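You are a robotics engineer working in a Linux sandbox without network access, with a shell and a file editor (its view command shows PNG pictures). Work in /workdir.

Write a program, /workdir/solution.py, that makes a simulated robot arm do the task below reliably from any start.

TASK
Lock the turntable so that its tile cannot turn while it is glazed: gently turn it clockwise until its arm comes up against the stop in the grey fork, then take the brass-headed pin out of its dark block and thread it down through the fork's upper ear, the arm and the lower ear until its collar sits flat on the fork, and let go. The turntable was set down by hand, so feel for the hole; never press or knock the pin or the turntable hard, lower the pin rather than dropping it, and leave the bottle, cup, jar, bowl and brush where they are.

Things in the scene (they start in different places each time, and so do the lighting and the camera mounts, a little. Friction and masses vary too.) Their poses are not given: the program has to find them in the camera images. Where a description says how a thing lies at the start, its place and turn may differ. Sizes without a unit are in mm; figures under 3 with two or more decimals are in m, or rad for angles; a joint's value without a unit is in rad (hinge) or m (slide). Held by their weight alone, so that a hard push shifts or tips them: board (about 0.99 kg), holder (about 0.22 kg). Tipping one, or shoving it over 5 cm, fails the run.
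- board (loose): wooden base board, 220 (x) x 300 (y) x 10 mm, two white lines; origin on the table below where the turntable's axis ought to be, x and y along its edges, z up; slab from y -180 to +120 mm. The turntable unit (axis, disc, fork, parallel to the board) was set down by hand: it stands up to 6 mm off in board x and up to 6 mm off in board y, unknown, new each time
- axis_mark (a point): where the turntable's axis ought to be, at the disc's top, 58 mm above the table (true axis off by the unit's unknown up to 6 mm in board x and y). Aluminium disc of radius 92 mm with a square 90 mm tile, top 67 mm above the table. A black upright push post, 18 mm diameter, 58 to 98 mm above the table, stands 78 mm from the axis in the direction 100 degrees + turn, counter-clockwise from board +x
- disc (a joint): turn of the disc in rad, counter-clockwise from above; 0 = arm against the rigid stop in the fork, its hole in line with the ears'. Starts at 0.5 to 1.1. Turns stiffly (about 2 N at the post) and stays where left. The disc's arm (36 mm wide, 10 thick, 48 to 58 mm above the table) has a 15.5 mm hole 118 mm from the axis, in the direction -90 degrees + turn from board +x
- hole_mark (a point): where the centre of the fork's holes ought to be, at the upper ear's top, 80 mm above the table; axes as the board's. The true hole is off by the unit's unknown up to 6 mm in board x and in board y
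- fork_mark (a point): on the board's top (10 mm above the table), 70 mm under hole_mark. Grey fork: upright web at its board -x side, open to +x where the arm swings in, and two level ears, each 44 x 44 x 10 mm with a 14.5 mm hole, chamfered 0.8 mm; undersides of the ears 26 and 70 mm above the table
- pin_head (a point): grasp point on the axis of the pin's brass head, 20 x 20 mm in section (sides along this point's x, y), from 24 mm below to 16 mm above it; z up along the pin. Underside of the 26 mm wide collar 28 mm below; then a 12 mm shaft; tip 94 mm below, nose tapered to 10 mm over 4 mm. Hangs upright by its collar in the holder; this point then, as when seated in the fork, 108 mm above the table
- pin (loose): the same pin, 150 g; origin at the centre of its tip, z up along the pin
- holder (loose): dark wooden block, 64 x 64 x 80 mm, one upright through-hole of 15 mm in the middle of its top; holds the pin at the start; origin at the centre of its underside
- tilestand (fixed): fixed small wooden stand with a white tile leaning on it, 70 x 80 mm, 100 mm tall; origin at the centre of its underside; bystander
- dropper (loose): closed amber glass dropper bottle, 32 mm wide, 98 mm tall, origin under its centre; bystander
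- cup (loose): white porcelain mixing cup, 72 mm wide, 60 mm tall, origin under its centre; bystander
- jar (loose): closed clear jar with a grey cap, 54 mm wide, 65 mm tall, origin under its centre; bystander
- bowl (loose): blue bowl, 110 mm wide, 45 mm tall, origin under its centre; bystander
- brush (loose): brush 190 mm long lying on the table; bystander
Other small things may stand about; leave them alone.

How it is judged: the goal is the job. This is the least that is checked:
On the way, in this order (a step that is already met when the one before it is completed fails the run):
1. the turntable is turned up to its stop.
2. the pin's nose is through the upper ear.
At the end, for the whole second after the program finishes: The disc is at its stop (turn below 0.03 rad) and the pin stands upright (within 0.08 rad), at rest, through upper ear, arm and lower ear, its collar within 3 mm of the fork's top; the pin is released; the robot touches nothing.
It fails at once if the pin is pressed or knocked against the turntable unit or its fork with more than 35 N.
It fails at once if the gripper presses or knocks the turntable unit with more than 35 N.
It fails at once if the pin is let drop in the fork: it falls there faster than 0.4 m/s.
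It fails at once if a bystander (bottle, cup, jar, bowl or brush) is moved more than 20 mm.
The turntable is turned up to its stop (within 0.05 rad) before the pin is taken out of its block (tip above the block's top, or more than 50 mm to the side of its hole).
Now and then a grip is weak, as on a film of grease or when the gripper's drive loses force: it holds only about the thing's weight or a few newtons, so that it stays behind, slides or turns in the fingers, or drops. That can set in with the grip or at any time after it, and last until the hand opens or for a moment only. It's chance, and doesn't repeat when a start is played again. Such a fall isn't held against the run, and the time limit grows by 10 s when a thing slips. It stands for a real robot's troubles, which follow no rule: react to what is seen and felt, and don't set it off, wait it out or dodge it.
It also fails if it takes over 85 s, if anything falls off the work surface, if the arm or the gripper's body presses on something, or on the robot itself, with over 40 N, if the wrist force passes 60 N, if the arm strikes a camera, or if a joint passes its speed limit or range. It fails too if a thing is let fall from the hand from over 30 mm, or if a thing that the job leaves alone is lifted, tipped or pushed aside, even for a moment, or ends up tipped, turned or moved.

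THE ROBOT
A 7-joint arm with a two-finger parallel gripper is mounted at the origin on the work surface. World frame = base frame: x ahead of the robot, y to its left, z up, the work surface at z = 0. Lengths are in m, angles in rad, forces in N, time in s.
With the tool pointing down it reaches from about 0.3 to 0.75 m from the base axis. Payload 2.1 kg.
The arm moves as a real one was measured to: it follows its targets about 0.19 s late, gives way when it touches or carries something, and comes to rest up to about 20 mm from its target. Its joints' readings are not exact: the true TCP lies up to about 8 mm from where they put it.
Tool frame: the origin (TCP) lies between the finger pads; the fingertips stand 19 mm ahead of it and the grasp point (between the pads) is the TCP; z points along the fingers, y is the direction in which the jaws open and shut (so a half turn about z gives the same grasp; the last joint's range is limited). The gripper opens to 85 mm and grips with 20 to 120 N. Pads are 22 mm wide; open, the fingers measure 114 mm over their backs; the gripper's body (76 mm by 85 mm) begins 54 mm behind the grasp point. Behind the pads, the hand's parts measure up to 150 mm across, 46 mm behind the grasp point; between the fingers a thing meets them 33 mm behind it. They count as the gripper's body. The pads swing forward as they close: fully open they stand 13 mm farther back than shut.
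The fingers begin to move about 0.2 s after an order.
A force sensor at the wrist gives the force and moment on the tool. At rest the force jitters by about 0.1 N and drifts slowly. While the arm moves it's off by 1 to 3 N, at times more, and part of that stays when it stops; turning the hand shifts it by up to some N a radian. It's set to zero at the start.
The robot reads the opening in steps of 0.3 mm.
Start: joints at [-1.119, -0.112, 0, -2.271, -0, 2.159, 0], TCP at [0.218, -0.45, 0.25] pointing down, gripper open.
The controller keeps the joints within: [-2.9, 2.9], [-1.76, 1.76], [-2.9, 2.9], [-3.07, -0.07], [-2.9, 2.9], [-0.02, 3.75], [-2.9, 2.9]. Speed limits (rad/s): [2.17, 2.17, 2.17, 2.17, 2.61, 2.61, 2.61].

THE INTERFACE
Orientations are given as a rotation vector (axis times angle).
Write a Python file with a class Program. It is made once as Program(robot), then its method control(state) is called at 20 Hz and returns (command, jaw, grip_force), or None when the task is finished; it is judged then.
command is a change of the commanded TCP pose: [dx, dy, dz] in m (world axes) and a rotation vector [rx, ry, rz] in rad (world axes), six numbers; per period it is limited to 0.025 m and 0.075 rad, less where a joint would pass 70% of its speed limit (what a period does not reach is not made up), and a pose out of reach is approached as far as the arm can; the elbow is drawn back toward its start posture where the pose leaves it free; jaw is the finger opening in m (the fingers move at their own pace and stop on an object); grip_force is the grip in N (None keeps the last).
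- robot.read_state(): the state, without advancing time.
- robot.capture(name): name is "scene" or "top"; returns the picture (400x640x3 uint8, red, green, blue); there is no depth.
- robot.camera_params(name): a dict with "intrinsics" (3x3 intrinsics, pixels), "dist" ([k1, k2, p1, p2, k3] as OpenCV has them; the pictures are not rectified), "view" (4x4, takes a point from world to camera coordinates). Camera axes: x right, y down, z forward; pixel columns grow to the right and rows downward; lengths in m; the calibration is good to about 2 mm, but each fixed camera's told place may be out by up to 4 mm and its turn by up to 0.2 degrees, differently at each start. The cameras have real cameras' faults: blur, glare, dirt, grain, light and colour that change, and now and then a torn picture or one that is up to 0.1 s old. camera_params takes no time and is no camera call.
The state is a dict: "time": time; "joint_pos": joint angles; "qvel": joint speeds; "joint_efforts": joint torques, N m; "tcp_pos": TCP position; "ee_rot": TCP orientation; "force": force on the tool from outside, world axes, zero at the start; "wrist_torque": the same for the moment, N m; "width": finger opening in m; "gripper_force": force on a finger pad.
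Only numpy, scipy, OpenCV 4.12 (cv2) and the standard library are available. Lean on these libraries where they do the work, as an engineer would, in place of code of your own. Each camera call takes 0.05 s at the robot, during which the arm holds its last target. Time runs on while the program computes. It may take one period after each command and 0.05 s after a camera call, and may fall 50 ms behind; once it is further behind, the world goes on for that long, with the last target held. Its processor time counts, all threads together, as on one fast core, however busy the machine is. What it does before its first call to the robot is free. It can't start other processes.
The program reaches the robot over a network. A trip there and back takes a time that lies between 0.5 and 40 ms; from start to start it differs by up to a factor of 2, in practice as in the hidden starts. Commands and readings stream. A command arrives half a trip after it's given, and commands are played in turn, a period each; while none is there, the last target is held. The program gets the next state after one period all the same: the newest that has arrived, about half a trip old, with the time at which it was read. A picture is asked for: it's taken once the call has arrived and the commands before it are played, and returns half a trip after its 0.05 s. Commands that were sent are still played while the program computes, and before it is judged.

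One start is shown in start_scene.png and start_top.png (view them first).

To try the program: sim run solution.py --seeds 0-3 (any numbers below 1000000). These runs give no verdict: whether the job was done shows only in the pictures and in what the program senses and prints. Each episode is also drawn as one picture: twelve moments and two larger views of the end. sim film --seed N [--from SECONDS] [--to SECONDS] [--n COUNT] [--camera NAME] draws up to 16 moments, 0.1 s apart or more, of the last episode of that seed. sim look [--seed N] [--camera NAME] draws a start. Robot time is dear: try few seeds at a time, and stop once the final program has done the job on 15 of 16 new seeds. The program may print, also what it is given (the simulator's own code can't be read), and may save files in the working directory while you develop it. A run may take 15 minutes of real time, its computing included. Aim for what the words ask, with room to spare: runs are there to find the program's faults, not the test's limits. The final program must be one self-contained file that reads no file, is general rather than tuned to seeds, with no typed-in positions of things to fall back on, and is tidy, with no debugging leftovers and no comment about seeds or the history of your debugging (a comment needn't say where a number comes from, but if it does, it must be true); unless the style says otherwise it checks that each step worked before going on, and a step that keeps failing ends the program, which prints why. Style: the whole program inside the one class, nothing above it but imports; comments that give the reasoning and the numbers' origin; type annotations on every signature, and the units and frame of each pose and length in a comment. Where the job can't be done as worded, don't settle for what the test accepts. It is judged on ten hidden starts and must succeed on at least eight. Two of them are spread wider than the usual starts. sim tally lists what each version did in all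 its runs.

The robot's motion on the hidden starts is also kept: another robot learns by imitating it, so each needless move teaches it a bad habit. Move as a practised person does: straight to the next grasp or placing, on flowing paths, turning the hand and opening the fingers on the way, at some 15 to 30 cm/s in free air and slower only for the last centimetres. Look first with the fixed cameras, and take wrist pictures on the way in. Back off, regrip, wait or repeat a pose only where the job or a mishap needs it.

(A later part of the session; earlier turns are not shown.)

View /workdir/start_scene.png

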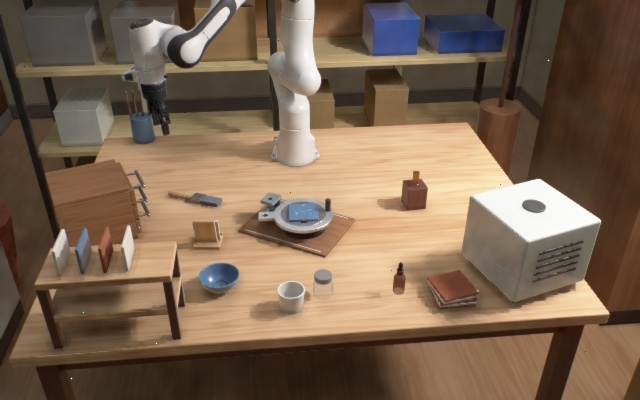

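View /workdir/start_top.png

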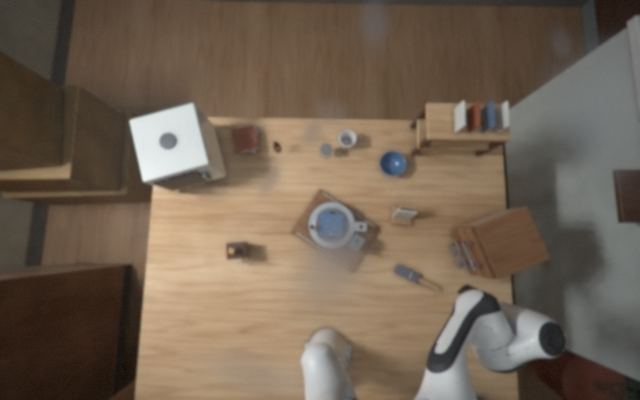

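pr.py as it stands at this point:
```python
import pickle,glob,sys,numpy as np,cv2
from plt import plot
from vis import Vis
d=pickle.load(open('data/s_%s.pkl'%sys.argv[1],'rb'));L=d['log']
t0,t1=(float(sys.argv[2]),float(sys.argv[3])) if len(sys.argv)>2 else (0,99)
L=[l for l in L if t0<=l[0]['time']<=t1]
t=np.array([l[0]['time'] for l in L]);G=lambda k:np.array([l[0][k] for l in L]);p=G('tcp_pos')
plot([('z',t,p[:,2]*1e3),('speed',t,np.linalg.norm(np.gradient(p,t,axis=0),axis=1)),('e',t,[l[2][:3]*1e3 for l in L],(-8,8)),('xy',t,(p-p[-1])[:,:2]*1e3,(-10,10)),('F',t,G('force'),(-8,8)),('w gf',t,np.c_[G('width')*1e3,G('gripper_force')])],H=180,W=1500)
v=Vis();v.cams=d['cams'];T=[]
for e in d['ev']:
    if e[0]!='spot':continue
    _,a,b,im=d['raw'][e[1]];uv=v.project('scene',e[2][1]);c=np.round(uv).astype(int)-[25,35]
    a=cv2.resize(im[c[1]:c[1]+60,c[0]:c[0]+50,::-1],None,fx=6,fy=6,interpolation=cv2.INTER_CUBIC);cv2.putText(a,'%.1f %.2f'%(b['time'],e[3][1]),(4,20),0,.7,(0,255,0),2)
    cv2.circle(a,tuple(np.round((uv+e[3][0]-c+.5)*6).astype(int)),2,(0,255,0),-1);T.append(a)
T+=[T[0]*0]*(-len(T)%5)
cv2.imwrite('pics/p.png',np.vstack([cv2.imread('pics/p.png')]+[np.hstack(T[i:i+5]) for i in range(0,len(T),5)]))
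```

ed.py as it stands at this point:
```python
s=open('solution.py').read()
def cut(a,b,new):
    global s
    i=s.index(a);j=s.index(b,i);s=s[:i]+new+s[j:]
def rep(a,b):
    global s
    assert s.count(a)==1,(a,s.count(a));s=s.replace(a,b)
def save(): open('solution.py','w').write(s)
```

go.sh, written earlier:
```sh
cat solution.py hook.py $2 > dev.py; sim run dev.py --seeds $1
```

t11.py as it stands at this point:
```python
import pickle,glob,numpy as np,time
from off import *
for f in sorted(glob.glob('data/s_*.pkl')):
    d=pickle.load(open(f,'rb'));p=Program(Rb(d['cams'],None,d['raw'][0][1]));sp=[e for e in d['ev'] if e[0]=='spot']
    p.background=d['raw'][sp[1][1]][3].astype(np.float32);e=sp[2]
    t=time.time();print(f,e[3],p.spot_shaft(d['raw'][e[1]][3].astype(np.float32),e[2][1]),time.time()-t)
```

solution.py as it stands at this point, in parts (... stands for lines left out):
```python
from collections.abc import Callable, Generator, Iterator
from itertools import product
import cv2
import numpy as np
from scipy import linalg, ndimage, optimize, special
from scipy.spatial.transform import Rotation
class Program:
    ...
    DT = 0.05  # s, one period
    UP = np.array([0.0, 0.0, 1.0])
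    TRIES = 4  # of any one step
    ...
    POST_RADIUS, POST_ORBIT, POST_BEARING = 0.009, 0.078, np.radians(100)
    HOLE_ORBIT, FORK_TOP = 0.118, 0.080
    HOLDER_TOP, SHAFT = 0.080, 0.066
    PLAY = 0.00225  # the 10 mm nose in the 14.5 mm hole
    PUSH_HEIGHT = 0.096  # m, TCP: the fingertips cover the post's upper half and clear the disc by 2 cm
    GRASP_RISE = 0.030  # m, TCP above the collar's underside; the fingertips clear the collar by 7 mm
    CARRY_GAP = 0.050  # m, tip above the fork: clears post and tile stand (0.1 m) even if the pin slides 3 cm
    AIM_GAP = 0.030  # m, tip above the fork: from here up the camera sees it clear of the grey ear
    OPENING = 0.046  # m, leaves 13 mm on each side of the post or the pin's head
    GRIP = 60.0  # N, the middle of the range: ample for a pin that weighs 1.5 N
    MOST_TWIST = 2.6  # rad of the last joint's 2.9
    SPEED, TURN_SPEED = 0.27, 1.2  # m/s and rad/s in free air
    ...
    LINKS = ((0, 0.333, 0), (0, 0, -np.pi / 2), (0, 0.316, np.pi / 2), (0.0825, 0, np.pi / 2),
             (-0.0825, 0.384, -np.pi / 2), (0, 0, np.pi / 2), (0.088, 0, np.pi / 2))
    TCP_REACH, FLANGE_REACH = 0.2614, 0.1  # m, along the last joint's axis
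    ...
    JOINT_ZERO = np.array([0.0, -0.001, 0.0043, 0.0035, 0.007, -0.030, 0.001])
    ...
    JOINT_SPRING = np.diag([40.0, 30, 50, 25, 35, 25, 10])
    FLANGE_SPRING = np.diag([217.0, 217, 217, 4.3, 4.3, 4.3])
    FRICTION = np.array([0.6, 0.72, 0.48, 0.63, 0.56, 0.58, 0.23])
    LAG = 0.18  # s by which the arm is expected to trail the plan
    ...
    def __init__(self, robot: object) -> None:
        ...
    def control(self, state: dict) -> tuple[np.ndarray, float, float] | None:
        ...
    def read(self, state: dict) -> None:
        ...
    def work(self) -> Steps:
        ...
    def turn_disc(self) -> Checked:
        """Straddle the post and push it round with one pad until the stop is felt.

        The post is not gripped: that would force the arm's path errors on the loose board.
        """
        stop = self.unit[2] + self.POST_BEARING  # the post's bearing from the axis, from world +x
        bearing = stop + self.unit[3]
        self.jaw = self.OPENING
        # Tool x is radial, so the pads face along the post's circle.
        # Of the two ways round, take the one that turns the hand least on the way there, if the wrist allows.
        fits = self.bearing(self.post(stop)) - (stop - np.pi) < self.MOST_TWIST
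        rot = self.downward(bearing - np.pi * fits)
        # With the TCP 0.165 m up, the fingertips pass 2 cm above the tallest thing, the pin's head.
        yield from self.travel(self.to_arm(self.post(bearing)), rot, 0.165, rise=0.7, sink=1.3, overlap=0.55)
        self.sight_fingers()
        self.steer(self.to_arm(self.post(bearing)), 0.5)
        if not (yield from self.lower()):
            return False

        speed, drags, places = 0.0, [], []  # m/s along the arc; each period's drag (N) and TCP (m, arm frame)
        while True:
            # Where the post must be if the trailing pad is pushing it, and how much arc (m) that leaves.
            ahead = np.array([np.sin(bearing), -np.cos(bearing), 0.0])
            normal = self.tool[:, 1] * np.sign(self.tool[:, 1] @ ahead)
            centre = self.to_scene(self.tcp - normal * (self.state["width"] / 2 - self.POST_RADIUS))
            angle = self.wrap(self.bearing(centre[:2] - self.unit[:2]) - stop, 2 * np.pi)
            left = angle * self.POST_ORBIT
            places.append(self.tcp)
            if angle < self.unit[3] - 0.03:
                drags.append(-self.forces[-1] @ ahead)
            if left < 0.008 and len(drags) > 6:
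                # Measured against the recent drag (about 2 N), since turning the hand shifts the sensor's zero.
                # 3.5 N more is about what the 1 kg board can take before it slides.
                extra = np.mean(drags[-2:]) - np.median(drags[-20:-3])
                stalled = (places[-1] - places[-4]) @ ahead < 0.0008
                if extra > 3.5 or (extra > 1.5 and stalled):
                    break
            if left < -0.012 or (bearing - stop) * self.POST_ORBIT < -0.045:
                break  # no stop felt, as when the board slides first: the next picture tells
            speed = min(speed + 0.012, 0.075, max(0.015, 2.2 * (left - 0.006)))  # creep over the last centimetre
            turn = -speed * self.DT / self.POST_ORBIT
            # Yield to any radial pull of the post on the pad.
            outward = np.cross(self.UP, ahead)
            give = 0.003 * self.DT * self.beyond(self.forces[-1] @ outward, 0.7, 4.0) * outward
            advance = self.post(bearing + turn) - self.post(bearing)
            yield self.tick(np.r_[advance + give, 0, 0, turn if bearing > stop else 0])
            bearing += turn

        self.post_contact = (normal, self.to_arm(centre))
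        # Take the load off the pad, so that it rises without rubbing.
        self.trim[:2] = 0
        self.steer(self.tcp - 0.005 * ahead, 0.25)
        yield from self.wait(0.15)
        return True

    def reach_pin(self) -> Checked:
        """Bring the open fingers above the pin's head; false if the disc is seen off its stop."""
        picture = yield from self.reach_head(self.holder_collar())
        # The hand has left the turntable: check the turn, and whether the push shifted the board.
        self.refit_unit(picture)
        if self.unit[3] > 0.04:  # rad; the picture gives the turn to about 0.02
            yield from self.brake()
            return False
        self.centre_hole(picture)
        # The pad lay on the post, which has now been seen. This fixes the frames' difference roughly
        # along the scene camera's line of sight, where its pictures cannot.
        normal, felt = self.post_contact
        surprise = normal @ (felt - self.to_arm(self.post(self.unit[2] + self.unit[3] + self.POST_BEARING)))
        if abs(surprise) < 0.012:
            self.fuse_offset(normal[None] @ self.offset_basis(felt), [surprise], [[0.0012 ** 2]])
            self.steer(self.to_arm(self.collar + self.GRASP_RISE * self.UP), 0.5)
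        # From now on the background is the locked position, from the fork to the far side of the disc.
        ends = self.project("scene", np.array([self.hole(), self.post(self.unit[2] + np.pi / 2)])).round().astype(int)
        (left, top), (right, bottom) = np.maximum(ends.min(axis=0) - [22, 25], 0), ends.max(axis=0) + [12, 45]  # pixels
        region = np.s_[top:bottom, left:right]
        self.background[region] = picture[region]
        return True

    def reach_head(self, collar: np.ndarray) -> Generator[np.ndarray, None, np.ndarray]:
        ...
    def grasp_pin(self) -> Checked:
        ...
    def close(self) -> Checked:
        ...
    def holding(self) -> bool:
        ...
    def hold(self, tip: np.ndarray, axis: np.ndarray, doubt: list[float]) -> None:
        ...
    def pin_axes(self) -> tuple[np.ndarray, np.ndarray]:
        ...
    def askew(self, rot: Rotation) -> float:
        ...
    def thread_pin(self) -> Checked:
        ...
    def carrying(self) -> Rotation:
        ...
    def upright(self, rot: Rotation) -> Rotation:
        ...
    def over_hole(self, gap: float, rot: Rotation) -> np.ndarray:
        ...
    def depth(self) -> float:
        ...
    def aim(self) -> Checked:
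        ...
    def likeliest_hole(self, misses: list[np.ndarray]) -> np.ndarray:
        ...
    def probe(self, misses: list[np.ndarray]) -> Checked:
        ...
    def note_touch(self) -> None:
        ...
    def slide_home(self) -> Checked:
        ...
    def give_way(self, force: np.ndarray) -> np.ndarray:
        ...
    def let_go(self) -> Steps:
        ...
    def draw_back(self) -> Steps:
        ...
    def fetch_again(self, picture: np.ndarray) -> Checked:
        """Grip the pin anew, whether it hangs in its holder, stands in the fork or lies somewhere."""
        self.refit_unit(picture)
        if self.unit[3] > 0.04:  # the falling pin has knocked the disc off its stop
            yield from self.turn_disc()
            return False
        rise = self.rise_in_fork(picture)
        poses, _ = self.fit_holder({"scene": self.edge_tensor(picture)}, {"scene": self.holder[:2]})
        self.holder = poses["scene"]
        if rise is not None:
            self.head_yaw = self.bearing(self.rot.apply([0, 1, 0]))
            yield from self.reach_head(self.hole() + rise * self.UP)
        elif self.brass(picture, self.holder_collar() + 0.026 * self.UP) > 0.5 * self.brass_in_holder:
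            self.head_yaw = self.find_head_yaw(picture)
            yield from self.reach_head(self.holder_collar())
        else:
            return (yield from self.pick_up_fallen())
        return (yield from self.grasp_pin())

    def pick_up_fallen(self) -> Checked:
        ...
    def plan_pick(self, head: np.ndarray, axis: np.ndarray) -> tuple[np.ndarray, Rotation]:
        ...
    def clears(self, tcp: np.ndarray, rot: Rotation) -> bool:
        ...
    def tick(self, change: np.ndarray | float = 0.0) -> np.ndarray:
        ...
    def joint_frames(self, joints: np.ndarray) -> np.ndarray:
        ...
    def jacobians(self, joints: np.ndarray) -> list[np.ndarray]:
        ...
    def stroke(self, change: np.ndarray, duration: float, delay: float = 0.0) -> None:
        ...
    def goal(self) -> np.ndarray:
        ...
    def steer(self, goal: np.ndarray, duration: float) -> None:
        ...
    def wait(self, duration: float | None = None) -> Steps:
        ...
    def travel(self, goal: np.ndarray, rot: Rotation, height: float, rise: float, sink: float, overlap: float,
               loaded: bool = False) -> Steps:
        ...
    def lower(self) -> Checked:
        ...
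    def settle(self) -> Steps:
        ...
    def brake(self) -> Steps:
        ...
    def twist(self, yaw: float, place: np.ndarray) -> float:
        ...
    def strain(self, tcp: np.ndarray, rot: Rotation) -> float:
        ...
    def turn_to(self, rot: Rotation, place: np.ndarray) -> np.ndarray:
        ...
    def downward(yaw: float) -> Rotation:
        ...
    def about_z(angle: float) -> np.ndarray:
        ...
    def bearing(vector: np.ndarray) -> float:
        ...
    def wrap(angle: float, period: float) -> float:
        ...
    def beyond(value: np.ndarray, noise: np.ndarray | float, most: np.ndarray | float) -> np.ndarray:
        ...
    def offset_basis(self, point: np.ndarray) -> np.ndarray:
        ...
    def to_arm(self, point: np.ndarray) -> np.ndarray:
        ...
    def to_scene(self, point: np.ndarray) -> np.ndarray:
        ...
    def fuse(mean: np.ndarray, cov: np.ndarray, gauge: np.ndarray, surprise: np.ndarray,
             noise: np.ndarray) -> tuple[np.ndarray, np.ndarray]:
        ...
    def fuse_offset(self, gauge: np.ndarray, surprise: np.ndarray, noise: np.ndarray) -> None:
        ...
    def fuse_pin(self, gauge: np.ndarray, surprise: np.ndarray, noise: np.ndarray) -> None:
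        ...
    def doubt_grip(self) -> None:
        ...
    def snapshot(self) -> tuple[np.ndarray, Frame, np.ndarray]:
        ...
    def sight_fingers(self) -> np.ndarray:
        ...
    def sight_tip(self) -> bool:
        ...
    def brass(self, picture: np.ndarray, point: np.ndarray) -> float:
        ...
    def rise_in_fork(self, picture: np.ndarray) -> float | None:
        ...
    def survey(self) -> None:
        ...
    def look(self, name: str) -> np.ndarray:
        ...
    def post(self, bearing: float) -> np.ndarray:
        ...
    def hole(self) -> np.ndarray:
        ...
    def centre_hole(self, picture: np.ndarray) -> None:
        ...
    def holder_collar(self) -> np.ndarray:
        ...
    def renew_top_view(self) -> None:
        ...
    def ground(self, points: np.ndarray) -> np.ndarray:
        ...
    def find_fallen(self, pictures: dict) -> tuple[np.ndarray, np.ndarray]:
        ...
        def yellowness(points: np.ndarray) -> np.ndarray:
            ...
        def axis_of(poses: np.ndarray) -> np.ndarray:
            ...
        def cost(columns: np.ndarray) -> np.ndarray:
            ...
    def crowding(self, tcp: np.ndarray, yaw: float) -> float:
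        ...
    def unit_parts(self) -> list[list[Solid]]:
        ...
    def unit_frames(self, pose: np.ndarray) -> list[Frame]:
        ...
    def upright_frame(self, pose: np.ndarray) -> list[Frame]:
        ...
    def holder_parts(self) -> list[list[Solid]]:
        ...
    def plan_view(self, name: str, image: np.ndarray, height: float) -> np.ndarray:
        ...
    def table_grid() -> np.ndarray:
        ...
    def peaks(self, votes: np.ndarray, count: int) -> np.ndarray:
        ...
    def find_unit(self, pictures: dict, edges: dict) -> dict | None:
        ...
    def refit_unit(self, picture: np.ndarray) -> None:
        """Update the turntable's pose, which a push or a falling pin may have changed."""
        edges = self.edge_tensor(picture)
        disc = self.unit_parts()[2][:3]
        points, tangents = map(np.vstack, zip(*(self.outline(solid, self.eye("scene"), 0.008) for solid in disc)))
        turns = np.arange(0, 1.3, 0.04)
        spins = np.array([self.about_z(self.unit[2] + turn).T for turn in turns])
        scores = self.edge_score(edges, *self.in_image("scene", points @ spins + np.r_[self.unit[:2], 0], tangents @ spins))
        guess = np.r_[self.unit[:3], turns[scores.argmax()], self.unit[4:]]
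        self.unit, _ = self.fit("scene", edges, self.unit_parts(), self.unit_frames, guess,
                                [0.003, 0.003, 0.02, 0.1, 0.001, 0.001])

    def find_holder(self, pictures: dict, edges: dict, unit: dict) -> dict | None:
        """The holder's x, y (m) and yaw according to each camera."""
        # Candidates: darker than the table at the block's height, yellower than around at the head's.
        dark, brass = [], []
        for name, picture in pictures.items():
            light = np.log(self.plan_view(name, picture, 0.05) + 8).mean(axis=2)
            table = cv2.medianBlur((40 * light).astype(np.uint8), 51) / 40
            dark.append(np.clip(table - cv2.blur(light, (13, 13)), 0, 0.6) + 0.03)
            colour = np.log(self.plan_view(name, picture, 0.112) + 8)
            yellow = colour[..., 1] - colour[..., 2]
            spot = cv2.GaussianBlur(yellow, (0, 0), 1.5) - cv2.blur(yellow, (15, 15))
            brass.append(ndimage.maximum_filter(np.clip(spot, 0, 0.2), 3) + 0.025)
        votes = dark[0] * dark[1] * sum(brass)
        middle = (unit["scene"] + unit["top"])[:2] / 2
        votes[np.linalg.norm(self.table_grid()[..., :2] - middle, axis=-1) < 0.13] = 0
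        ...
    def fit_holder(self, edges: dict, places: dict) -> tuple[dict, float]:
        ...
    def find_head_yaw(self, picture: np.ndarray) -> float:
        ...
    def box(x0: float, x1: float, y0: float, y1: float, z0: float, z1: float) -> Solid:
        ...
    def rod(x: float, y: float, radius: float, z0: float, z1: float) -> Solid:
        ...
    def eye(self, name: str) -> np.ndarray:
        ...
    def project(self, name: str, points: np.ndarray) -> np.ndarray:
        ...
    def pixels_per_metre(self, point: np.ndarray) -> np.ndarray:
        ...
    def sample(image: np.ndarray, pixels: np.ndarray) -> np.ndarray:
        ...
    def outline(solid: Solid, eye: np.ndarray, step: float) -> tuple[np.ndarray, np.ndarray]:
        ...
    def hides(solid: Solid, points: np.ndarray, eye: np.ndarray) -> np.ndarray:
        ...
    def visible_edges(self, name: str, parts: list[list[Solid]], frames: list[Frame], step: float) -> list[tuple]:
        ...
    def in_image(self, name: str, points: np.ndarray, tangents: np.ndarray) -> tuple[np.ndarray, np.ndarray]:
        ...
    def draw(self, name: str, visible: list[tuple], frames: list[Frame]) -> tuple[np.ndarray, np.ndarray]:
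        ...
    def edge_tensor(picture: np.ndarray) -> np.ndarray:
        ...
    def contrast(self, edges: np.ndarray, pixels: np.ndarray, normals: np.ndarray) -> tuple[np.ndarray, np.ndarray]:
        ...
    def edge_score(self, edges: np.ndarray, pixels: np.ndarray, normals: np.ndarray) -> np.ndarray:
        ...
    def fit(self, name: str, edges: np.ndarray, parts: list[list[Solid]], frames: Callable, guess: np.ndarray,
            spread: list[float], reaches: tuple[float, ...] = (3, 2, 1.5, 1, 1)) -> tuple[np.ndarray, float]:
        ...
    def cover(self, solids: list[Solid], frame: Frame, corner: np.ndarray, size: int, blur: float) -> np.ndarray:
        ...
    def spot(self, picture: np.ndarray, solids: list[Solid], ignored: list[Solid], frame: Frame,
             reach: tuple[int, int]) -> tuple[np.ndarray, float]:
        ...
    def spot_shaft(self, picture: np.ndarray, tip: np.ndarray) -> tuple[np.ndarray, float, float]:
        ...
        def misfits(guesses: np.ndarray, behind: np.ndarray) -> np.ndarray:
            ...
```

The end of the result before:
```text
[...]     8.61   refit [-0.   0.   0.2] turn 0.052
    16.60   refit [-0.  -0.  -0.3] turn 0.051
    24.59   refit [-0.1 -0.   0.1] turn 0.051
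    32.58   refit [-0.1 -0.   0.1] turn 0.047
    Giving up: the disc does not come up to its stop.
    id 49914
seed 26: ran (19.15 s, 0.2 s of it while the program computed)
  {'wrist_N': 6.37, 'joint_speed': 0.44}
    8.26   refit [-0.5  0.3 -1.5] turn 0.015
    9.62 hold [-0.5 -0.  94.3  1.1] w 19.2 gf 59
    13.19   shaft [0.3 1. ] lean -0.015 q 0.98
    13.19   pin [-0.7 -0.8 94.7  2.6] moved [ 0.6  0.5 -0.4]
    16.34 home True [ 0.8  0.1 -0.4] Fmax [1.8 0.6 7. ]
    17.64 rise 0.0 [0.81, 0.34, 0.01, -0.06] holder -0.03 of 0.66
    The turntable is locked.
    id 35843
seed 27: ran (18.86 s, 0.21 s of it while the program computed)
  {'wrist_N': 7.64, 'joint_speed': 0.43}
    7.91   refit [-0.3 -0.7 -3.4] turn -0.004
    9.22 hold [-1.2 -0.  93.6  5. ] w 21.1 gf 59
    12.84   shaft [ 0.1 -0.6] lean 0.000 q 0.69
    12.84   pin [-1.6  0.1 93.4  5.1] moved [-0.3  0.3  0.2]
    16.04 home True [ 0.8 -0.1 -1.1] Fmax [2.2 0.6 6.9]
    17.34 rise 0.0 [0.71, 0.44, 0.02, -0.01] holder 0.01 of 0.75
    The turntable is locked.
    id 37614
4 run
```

```bash
cd /workdir && cat > t20.py <<'EOF'
import pickle,numpy as np,sys,cv2
from solution import Program
np.set_printoptions(precision=3,suppress=True,linewidth=200)
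d=pickle.load(open(f'data/s_{sys.argv[1]}.pkl','rb'))
class R:
    def __init__(s): s.i=0
    def camera_params(s,n): return d['cams'][n]
    def read_state(s): return d['raw'][0][1]
    def capture(s,n):
        r=d['raw'][s.i]; s.i+=1; assert r[0]==n; return r[3]
p=Program(R()); 
fu=p.find_unit
def f(*a):
    r=fu(*a); print(r); p.both=r; return r
p.find_unit=f
p.survey()
def show(name,im,pose):
    fr=p.unit_frames(pose); px,_=p.draw(name,p.visible_edges(name,p.unit_parts(),fr,.006),fr)
    c=np.round(p.project(name,np.r_[pose[:2],.04])).astype(int)-[90,60]
    a=cv2.resize(im[c[1]:c[1]+120,c[0]:c[0]+180].astype(np.uint8),None,fx=4,fy=4,interpolation=cv2.INTER_CUBIC); b=a.copy()
    for q in (px-c+.5)*4: cv2.circle(b,tuple(np.round(q).astype(int).tolist()),1,(255,0,0),-1)
    return np.hstack([a,b])
o=[show('scene',p.background,p.unit),show('top',p.top_view,p.both['top'])]
pic=d['raw'][7][3].astype(np.float32); p.refit_unit(pic); print(p.unit); o.append(show('scene',pic,p.unit))
cv2.imwrite('pics/z.png',np.vstack(o)[...,::-1])
EOF
python3 t20.py 49914; python3 pr.py 49914 3 9
```

View /workdir/pics/z.png

```text
{'scene': array([ 0.437, -0.113,  0.01 ,  1.111, -0.005, -0.002]), 'top': array([ 0.431, -0.112,  0.02 ,  1.122, -0.003, -0.003])}
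[ 0.437 -0.113  0.01   0.052 -0.005 -0.002]
```

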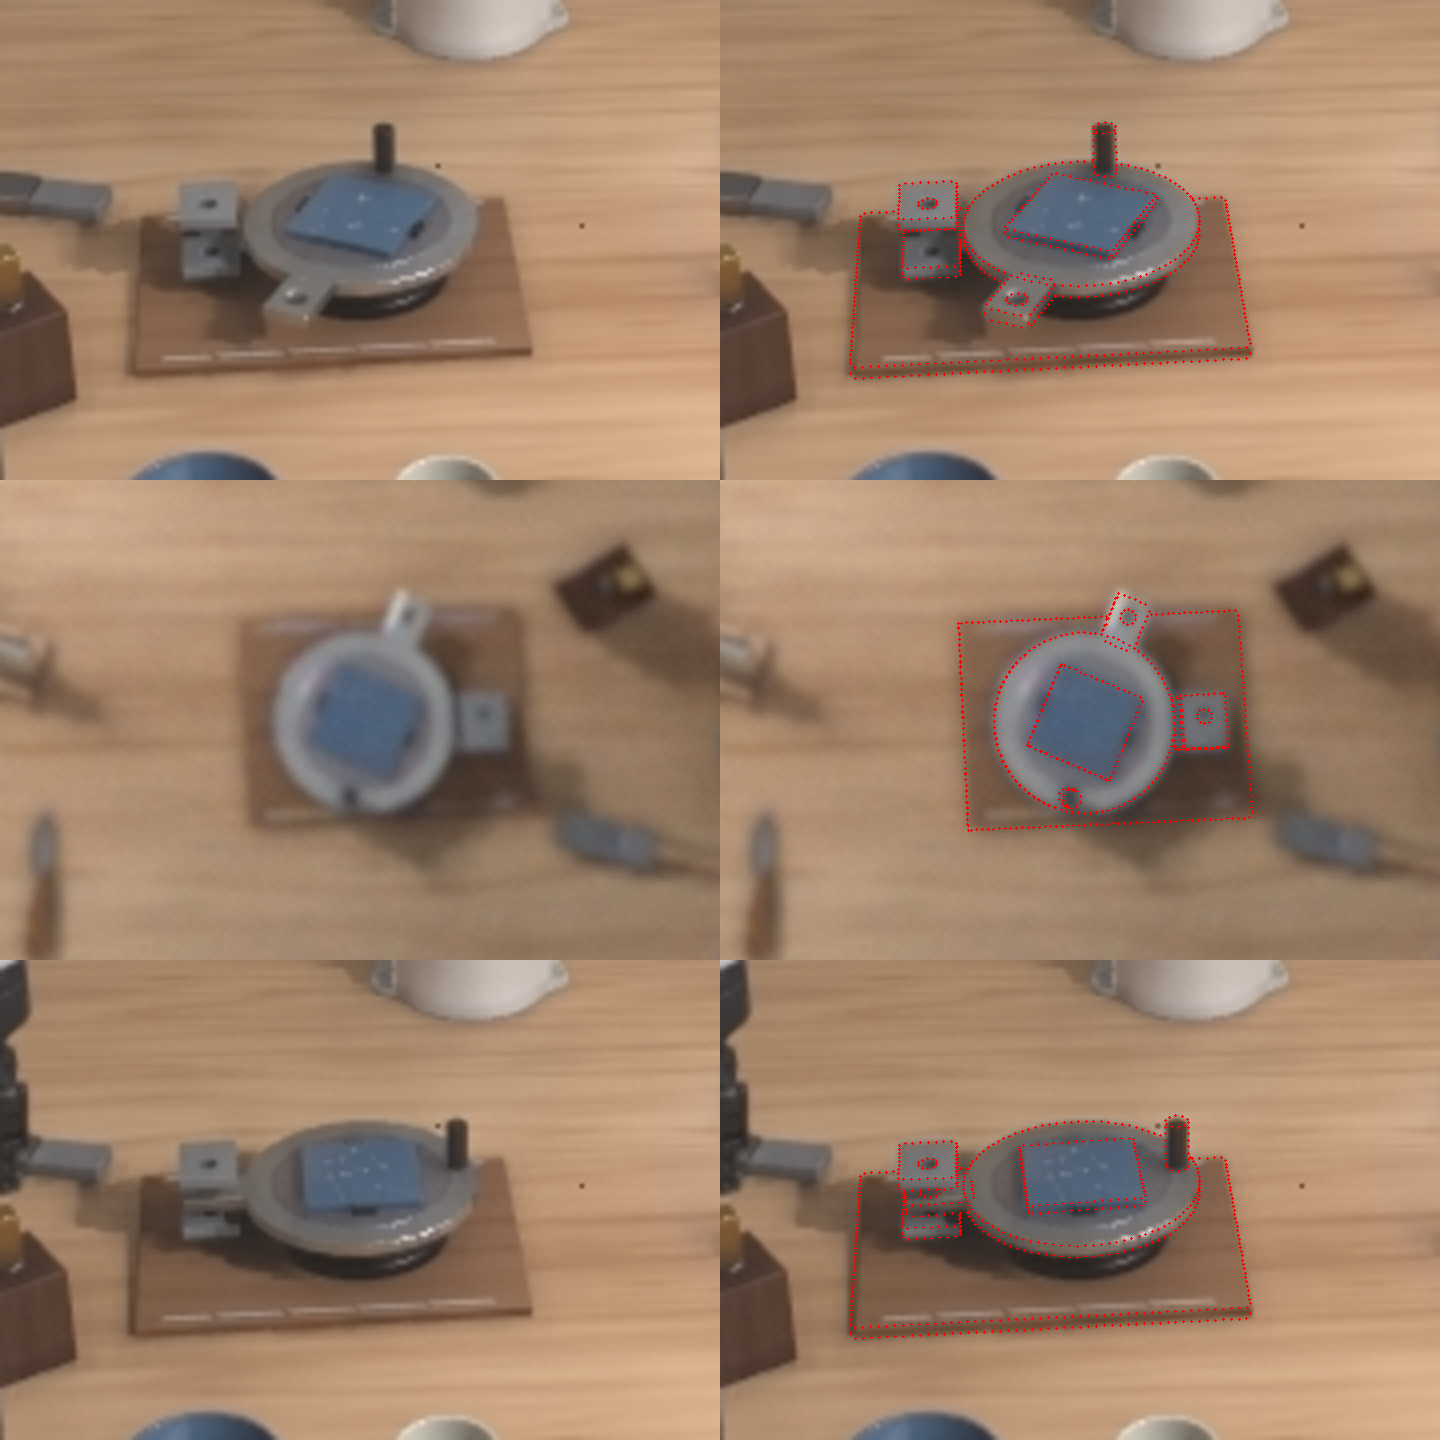

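```bash
cd /workdir && cat > t21.py <<'EOF'
import pickle,numpy as np,sys,cv2,glob
from solution import Program
np.set_printoptions(precision=3,suppress=True,linewidth=200)
out=[]
for f in sorted(glob.glob('data/s_*.pkl')):
    d=pickle.load(open(f,'rb'))
    class R:
        def __init__(s): s.i=0
        def camera_params(s,n): return d['cams'][n]
        def read_state(s): return d['raw'][0][1]
        def capture(s,n):
            r=d['raw'][s.i]; s.i+=1; assert r[0]==n; return r[3]
    try:
        p=Program(R()); p.survey(); pic=d['raw'][7][3].astype(np.float32); assert d['raw'][7][0]=='scene'
    except Exception as e: continue
    out.append((f,d['cams'],p.unit,pic))
    e=p.edge_tensor(pic); u=p.unit.copy(); r=[]
    for t in (-.04,0,.04,.08):
        q,s=p.fit('scene',e,p.unit_parts(),p.unit_frames,np.r_[u[:3],t,u[4:]],[.003,.003,.02,.1,.001,.001]); r.append('%.3f(%.3f)'%(q[3],s))
    p.refit_unit(pic)
    pts,tan=map(np.vstack,zip(*(p.outline(s,p.eye('scene'),.004) for s in p.unit_parts()[2][:3])))
    T=np.arange(-.1,.15,.005); sp=np.array([p.about_z(u[2]+t).T for t in T])
    sc=p.edge_score(e,*p.in_image('scene',pts@sp+np.r_[u[:2],0],tan@sp))
    print(f[7:12],'yaw %.2f now %.3f'%(u[2],p.unit[3]),r,'scan %.3f'%T[sc.argmax()])
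pickle.dump(out,open('data/refits.pk','wb'))
EOF
python3 t21.py
```

```text
12544 yaw -0.17 now -0.002 ['-0.007(0.471)', '-0.002(0.472)', '-0.000(0.471)', '0.001(0.469)'] scan 0.015
20141 yaw 0.10 now 0.001 ['-0.000(0.509)', '0.001(0.509)', '0.005(0.509)', '0.023(0.508)'] scan 0.005
21148 yaw 0.01 now -0.002 ['-0.003(0.455)', '-0.002(0.455)', '-0.002(0.455)', '0.001(0.452)'] scan 0.010
26380 yaw 0.03 now -0.005 ['-0.006(0.474)', '-0.005(0.474)', '-0.005(0.474)', '-0.004(0.474)'] scan 0.005
28341 yaw -0.50 now 0.003 ['0.001(0.472)', '0.003(0.473)', '0.004(0.472)', '0.005(0.473)'] scan 0.015
28514 yaw 0.12 now -0.020 ['-0.021(0.456)', '-0.020(0.457)', '0.046(0.456)', '0.062(0.451)'] scan 0.025
33076 yaw -0.38 now -0.022 ['-0.023(0.443)', '-0.022(0.443)', '-0.020(0.441)', '-0.011(0.440)'] scan -0.015
34435 yaw -0.33 now -0.012 ['-0.014(0.415)', '-0.012(0.414)', '-0.011(0.414)', '-0.009(0.411)'] scan 0.005
35843 yaw 0.26 now 0.015 ['-0.006(0.485)', '-0.005(0.484)', '0.015(0.483)', '0.048(0.478)'] scan 0.005
37614 yaw 0.29 now -0.004 ['-0.005(0.454)', '-0.004(0.454)', '-0.003(0.454)', '0.001(0.453)'] scan 0.015
40665 yaw -0.29 now -0.002 ['-0.005(0.448)', '-0.002(0.449)', '-0.002(0.449)', '-0.000(0.448)'] scan 0.025
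45706 yaw -0.10 now 0.001 ['0.001(0.450)', '0.001(0.450)', '0.002(0.442)', '0.018(0.443)'] scan 0.015
48664 yaw 0.38 now -0.011 ['-0.011(0.483)', '-0.011(0.483)', '-0.011(0.485)', '-0.008(0.482)'] scan -0.005
49418 yaw 0.17 now -0.004 ['-0.006(0.474)', '-0.004(0.473)', '-0.003(0.474)', '0.001(0.472)'] scan 0.005
49914 yaw 0.01 now 0.052 ['0.005(0.466)', '0.035(0.471)', '0.052(0.469)', '0.054(0.468)'] scan 0.055
50857 yaw -0.12 now -0.017 ['-0.019(0.441)', '-0.017(0.441)', '-0.015(0.440)', '-0.014(0.440)'] scan 0.015
53434 yaw 0.31 now -0.016 ['-0.018(0.429)', '-0.018(0.428)', '-0.016(0.430)', '0.032(0.423)'] scan -0.030
56161 yaw -0.80 now -0.000 ['-0.004(0.465)', '-0.001(0.463)', '-0.000(0.463)', '0.001(0.460)'] scan 0.035
56867 yaw -0.12 now -0.006 ['-0.009(0.526)', '-0.006(0.524)', '-0.003(0.527)', '0.003(0.522)'] scan 0.005
9560. yaw 0.38 now 0.012 ['0.011(0.462)', '0.012(0.460)', '0.012(0.461)', '0.016(0.461)'] scan 0.030
```

```bash
cd /workdir && cat > t22.py <<'EOF'
import pickle,numpy as np
from solution import Program
np.set_printoptions(precision=3,suppress=True,linewidth=200)
A=[]
for f,cams,u,pic in pickle.load(open('data/refits.pk','rb')):
    p=Program.__new__(Program); p.cameras=cams; p.unit=u; e=p.edge_tensor(pic)
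    r=[]
    T=np.arange(-.12,.125,.005)
    pts,tan=p.outline(p.box(-45,45,-45,45,67,67),p.eye('scene'),.003)
    for L in (.045,.038):
      side=np.array([[.045,s,.067] for s in np.linspace(-L,L,25)])
      for mode in (0,1):
        sc=[]
        for t in T:
            tot=0
            for k in range(4):
                Rz=p.about_z(u[2]+t+k*np.pi/2)
                px,n=p.in_image('scene',side@Rz.T+np.r_[u[:2],0],np.tile(Rz[:,1],(25,1)))
                g=px+np.arange(-1.5,1.6,.25)[:,None,None]*n
                tot+=(p.edge_score(e,g,n) if mode==0 else p.contrast(e,g,n)[0].mean(-1)).max()
            sc.append(tot)
        sc=np.array(sc); w=np.maximum(sc-(sc.max()-.3*np.ptp(sc)),0); r.append((w@T)/w.sum())
    for g0 in (0,-.04):
        q,s=p.fit('scene',e,p.unit_parts(),p.unit_frames,np.r_[u[:3],g0,u[4:]],[.003,.003,.02,.1,.001,.001]); r.append(q[3])
    A.append(r); print(f[7:12],np.array(r))
print(np.mean(A,0),np.std(A,0))
EOF
python3 t22.py
```

```text
12544 [ 0.013  0.001  0.002  0.008 -0.002 -0.007]
20141 [ 0.016  0.007  0.016  0.011  0.001 -0.   ]
21148 [-0.006  0.004 -0.006  0.002 -0.002 -0.003]
26380 [-0.009 -0.003 -0.003 -0.004 -0.005 -0.006]
28341 [ 0.012  0.011 -0.003  0.009  0.003  0.001]
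28514 [ 0.014 -0.008  0.013 -0.006 -0.02  -0.021]
33076 [-0.013 -0.007 -0.026 -0.012 -0.022 -0.023]
34435 [-0.013 -0.012 -0.012 -0.009 -0.012 -0.014]
35843 [ 0.008 -0.009  0.009 -0.005 -0.005 -0.006]
37614 [-0.01  -0.008 -0.012 -0.006 -0.004 -0.005]
40665 [ 0.032  0.024  0.029  0.026 -0.002 -0.005]
45706 [ 0.013 -0.003  0.016 -0.005  0.001  0.001]
48664 [ 0.029 -0.02   0.023 -0.005 -0.011 -0.011]
49418 [ 0.     0.003 -0.001 -0.    -0.004 -0.006]
49914 [0.026 0.024 0.026 0.029 0.035 0.005]
50857 [ 0.004 -0.015  0.005 -0.018 -0.017 -0.019]
53434 [-0.003 -0.008 -0.003 -0.008 -0.018 -0.018]
56161 [ 0.028  0.012  0.007 -0.001 -0.001 -0.004]
56867 [-0.008 -0.01  -0.012 -0.015 -0.006 -0.009]
9560. [0.024 0.008 0.028 0.013 0.012 0.011]
[ 0.008 -0.     0.005  0.    -0.004 -0.007] [0.015 0.012 0.015 0.012 0.012 0.009]
```

```bash
cd /workdir && cat > e.py <<'EOF'
from ed import *
rep("""                # 3.5 N more is about what the 1 kg board can take before it slides.
""","")
rep("""        self.refit_unit(picture)
        if self.unit[3] > 0.04:  # rad; the picture gives the turn to about 0.02
            yield from self.brake()
            return False
""","""        # The picture gives the turn to about 0.015 rad. A stop felt twice in the same place outweighs it.
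        allowed = 0.04 if self.unit[3] > 0.08 else 0.08
        self.refit_unit(picture)
        if self.unit[3] > allowed:
            yield from self.brake()
            return False
""")
rep("self.post(self.unit[2] + self.unit[3] + self.POST_BEARING)))","self.post(self.unit[2] + self.POST_BEARING)))")
rep("""        # The pad lay on the post, which has now been seen. This fixes""","""        # The pad lay on the post, whose place at the stop is known. This fixes""")
rep("""                                [0.003, 0.003, 0.02, 0.1, 0.001, 0.001])
""","""                                [0.003, 0.003, 0.02, 0.1, 0.001, 0.001])
        self.unit[3] = self.tile_turn(edges)

    def tile_turn(self, edges: np.ndarray) -> float:
        \"\"\"The disc's turn (rad), refined by the directions of the tile's sides in the scene picture.

        A side's upper and lower edge lie two pixels apart and are easily confused, which can turn a
        rigid outline by 0.05 rad. So here each side is free to slide.
        \"\"\"
        turns = self.unit[3] + np.linspace(-0.12, 0.12, 25)
        spins = np.array([[self.about_z(self.unit[2] + turn + side * np.pi / 2).T for side in range(4)] for turn in turns])
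        side = np.linspace([0.045, -0.045, 0.067], [0.045, 0.045, 0.067], 25)  # m, the disc's frame
        pixels, normals = self.in_image("scene", side @ spins + np.r_[self.unit[:2], 0], spins[..., 1:2, :])
        across, _ = self.contrast(edges, pixels + np.multiply.outer(np.linspace(-1.5, 1.5, 13), normals), normals)
        scores = across.mean(axis=-1).max(axis=0).sum(axis=-1)
        return np.average(turns, weights=np.maximum(scores - scores.max() + 0.3 * np.ptp(scores), 1e-9))
""")
rep("        if self.unit[3] > 0.04:  # the falling pin","        if self.unit[3] > 0.05:  # the falling pin")
save()
EOF
python3 e.py; cat > t22.py <<'EOF'
import pickle,numpy as np,time
from solution import Program
A=[]
for f,cams,u,pic in pickle.load(open('data/refits.pk','rb')):
    p=Program.__new__(Program); p.cameras=cams; p.unit=u; t=time.process_time(); p.refit_unit(pic); A.append(p.unit[3]); t=time.process_time()-t
print(np.round(A,3),np.mean(A),np.std(A),t)
EOF
python3 t22.py; grep -n "The pad lay" -A2 solution.py; bash go.sh 25,28-30 | grep -v "spot "
```

```text
[ 0.007  0.007  0.001 -0.004  0.01  -0.008 -0.012 -0.008 -0.006 -0.001
  0.012  0.004 -0.003 -0.003  0.024 -0.018 -0.009  0.01  -0.01   0.004] -0.00020107171664621726 0.009586381962100023 0.06421802599999982
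199:        # The pad lay on the post, whose place at the stop is known. This fixes the frames' difference roughly
200-        # along the scene camera's line of sight, where its pictures cannot.
201-        normal, felt = self.post_contact
seed 25: ran (18.72 s, 0.26 s of it while the program computed)
  {'wrist_N': 6.99, 'joint_speed': 0.46}
    0.00 unit [ 437. -113.   10. 1111.] holder [ 567. -371.  538.] -1.15 off [ 0.   0.   0.  -4.9  0.5]
    2.89   off [ 0.3 -0.  -0.3 -4.4  0.4] surprise [ 0.  -0.8]
    8.56   off [ 0.7  0.1 -0.4 -4.   0.3] surprise [ 0.2 -0.4]
    8.61   refit [-0.   0.   0.2] turn 0.024
    8.61   off [ 0.8  0.1 -0.4 -3.8  0.3] surprise [0.4]
    9.98 hold [-0.   0.  94.   0.9] w 19.2 gf 60
    12.65   shaft [-0.1 -0.6] lean -0.015 q 0.96
    12.65   pin [ 0.1  0.4 93.8  1.9] moved [-0.3 -0.3  0.3]
    15.90 home True [ 1.2 -0.2 -1.3] Fmax [1.3 0.8 6. ]
    17.20 rise 0.0 [0.52, 0.21, -0.02, -0.06] holder -0.05 of 0.33
    The turntable is locked.
    id 49914
seed 28: ran (19.03 s, 0.23 s of it while the program computed)
  {'wrist_N': 7.18, 'joint_speed': 0.36}
    0.00 unit [ 649.  -12. -355. 1028.] holder [ 493. -230.  142.] -0.46 off [ 0.   0.   0.  -3.3  0. ]
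    3.68   off [-0.1 -2.6 -0.4 -3.1 -3.1] surprise [ 2.2 -1.2]
    9.10   off [-2.  -1.9 -1.2 -3.1 -2.5] surprise [-1.  -0.2]
    9.15   refit [-0.4 -0.   0.2] turn 0.032
    9.15   off [-1.7 -2.2 -0.6 -1.5 -2.3] surprise [2.4]
    10.52 hold [-0.4 -0.  94.   0.6] w 19.2 gf 59
    13.08   shaft [-0.1  0.4] lean -0.015 q 0.90
    13.08   pin [-0.2 -0.3 94.2  1.7] moved [ 0.2 -0.3 -0.2]
    16.23 home True [ 0.6 -0.3  0.1] Fmax [1.6 0.8 6.1]
    17.53 rise 0.0 [0.83, 0.53, 0.03, -0.05] holder -0.03 of 0.70
    The turntable is locked.
    id 49191
seed 29: ran (20.05 s, 0.23 s of it while the program computed)
  {'wrist_N': 5.58, 'joint_speed': 0.41}
    0.00 unit [534.  73. 161. 749.] holder [474. 464. 801.] -0.37 off [ 0.   0.   0.  -8.9  1.5]
    3.73   off [ 0.  -0.3 -0.1 -8.7  1.1] surprise [ 0.2 -0.4]
       crowd 0.11
       crowd 0.11
    8.66   off [ 0.  -0.3 -0.1 -8.7  1.1] surprise [0. 0.]
    8.71   refit [-0.8  0.3  8.4] turn 0.003
    8.71   off [ 0.2 -0.3 -0.  -8.1  0.9] surprise [1.]
    10.09 hold [-1.  -0.  93.2  3.4] w 19.2 gf 58
    13.97   shaft [0.5 0. ] lean 0.000 q 0.96
    13.97   pin [-1.7 -0.4 93.2  3.6] moved [ 0.1  0.8 -0. ]
    17.22 home True [ 0.7 -0.  -1.2] Fmax [1.  1.1 4.4]
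    18.52 rise 0.0 [0.44, 0.17, -0.02, -0.04] holder -0.00 of 0.00
    The turntable is locked.
    id 68766
seed 30: ran (33.16 s, 0.28 s of it while the program computed)
  {'wrist_N': 10.81, 'joint_speed': 0.38}
    0.00 unit [638. 112. 487. 699.] holder [ 566.  399. 1192.] -1.41 off [ 0.   0.   0.  -5.9 -0.4]
    3.87   off [ 0.3 -0.3 -0.4 -5.3 -0.8] surprise [ 0.2 -1. ]
    8.68   off [-0.1 -0.2 -0.4 -5.5 -0.9] surprise [0.2 0.2]
    8.73   refit [-1.7 -0.9  4.7] turn -0.016
    8.73   off [ 0.9 -0.4  0.5 -1.7 -1.8] surprise [5.2]
    10.10 hold [-0.7 -0.  94.2  1.7] w 19.2 gf 59
    13.62   shaft [ 0.3 -5.4] lean -0.015 q 0.89
    13.62   pin [-1.6  0.1 76.9 12.7] moved [-0.2  0.9 17.3]
    18.42 home False [-3.   0.6 16.7] Fmax [ 4.5  1.5 19.1]
    19.93   shaft [-0.3  6.6] lean 0.013 q 0.89
    19.93   pin [-0.8 -0.3 98.1 -3.9] moved [  0.5  -0.9 -21.2]
    20.94   shaft [ 0.3 -4.6] lean 0.013 q 0.94
    20.94   pin [-1.5 -0.4 83.2 -2.7] moved [ 0.   0.7 14.9]
    25.79 home False [-2.5  0.5 10.5] Fmax [3.  1.6 7.2]
    27.36   shaft [-0.3  4. ] lean 0.013 q 0.91
    27.36   pin [ -0.6  -0.7  95.9 -14.5] moved [  0.4  -0.9 -12.8]
    30.31 home True [ 0.6 -0.2 -2.2] Fmax [1.4 1.1 6.2]
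    31.61 rise 0.0 [0.86, 0.5, -0.01, -0.04] holder -0.02 of 0.34
    The turntable is locked.
    id 49461
4 run
```

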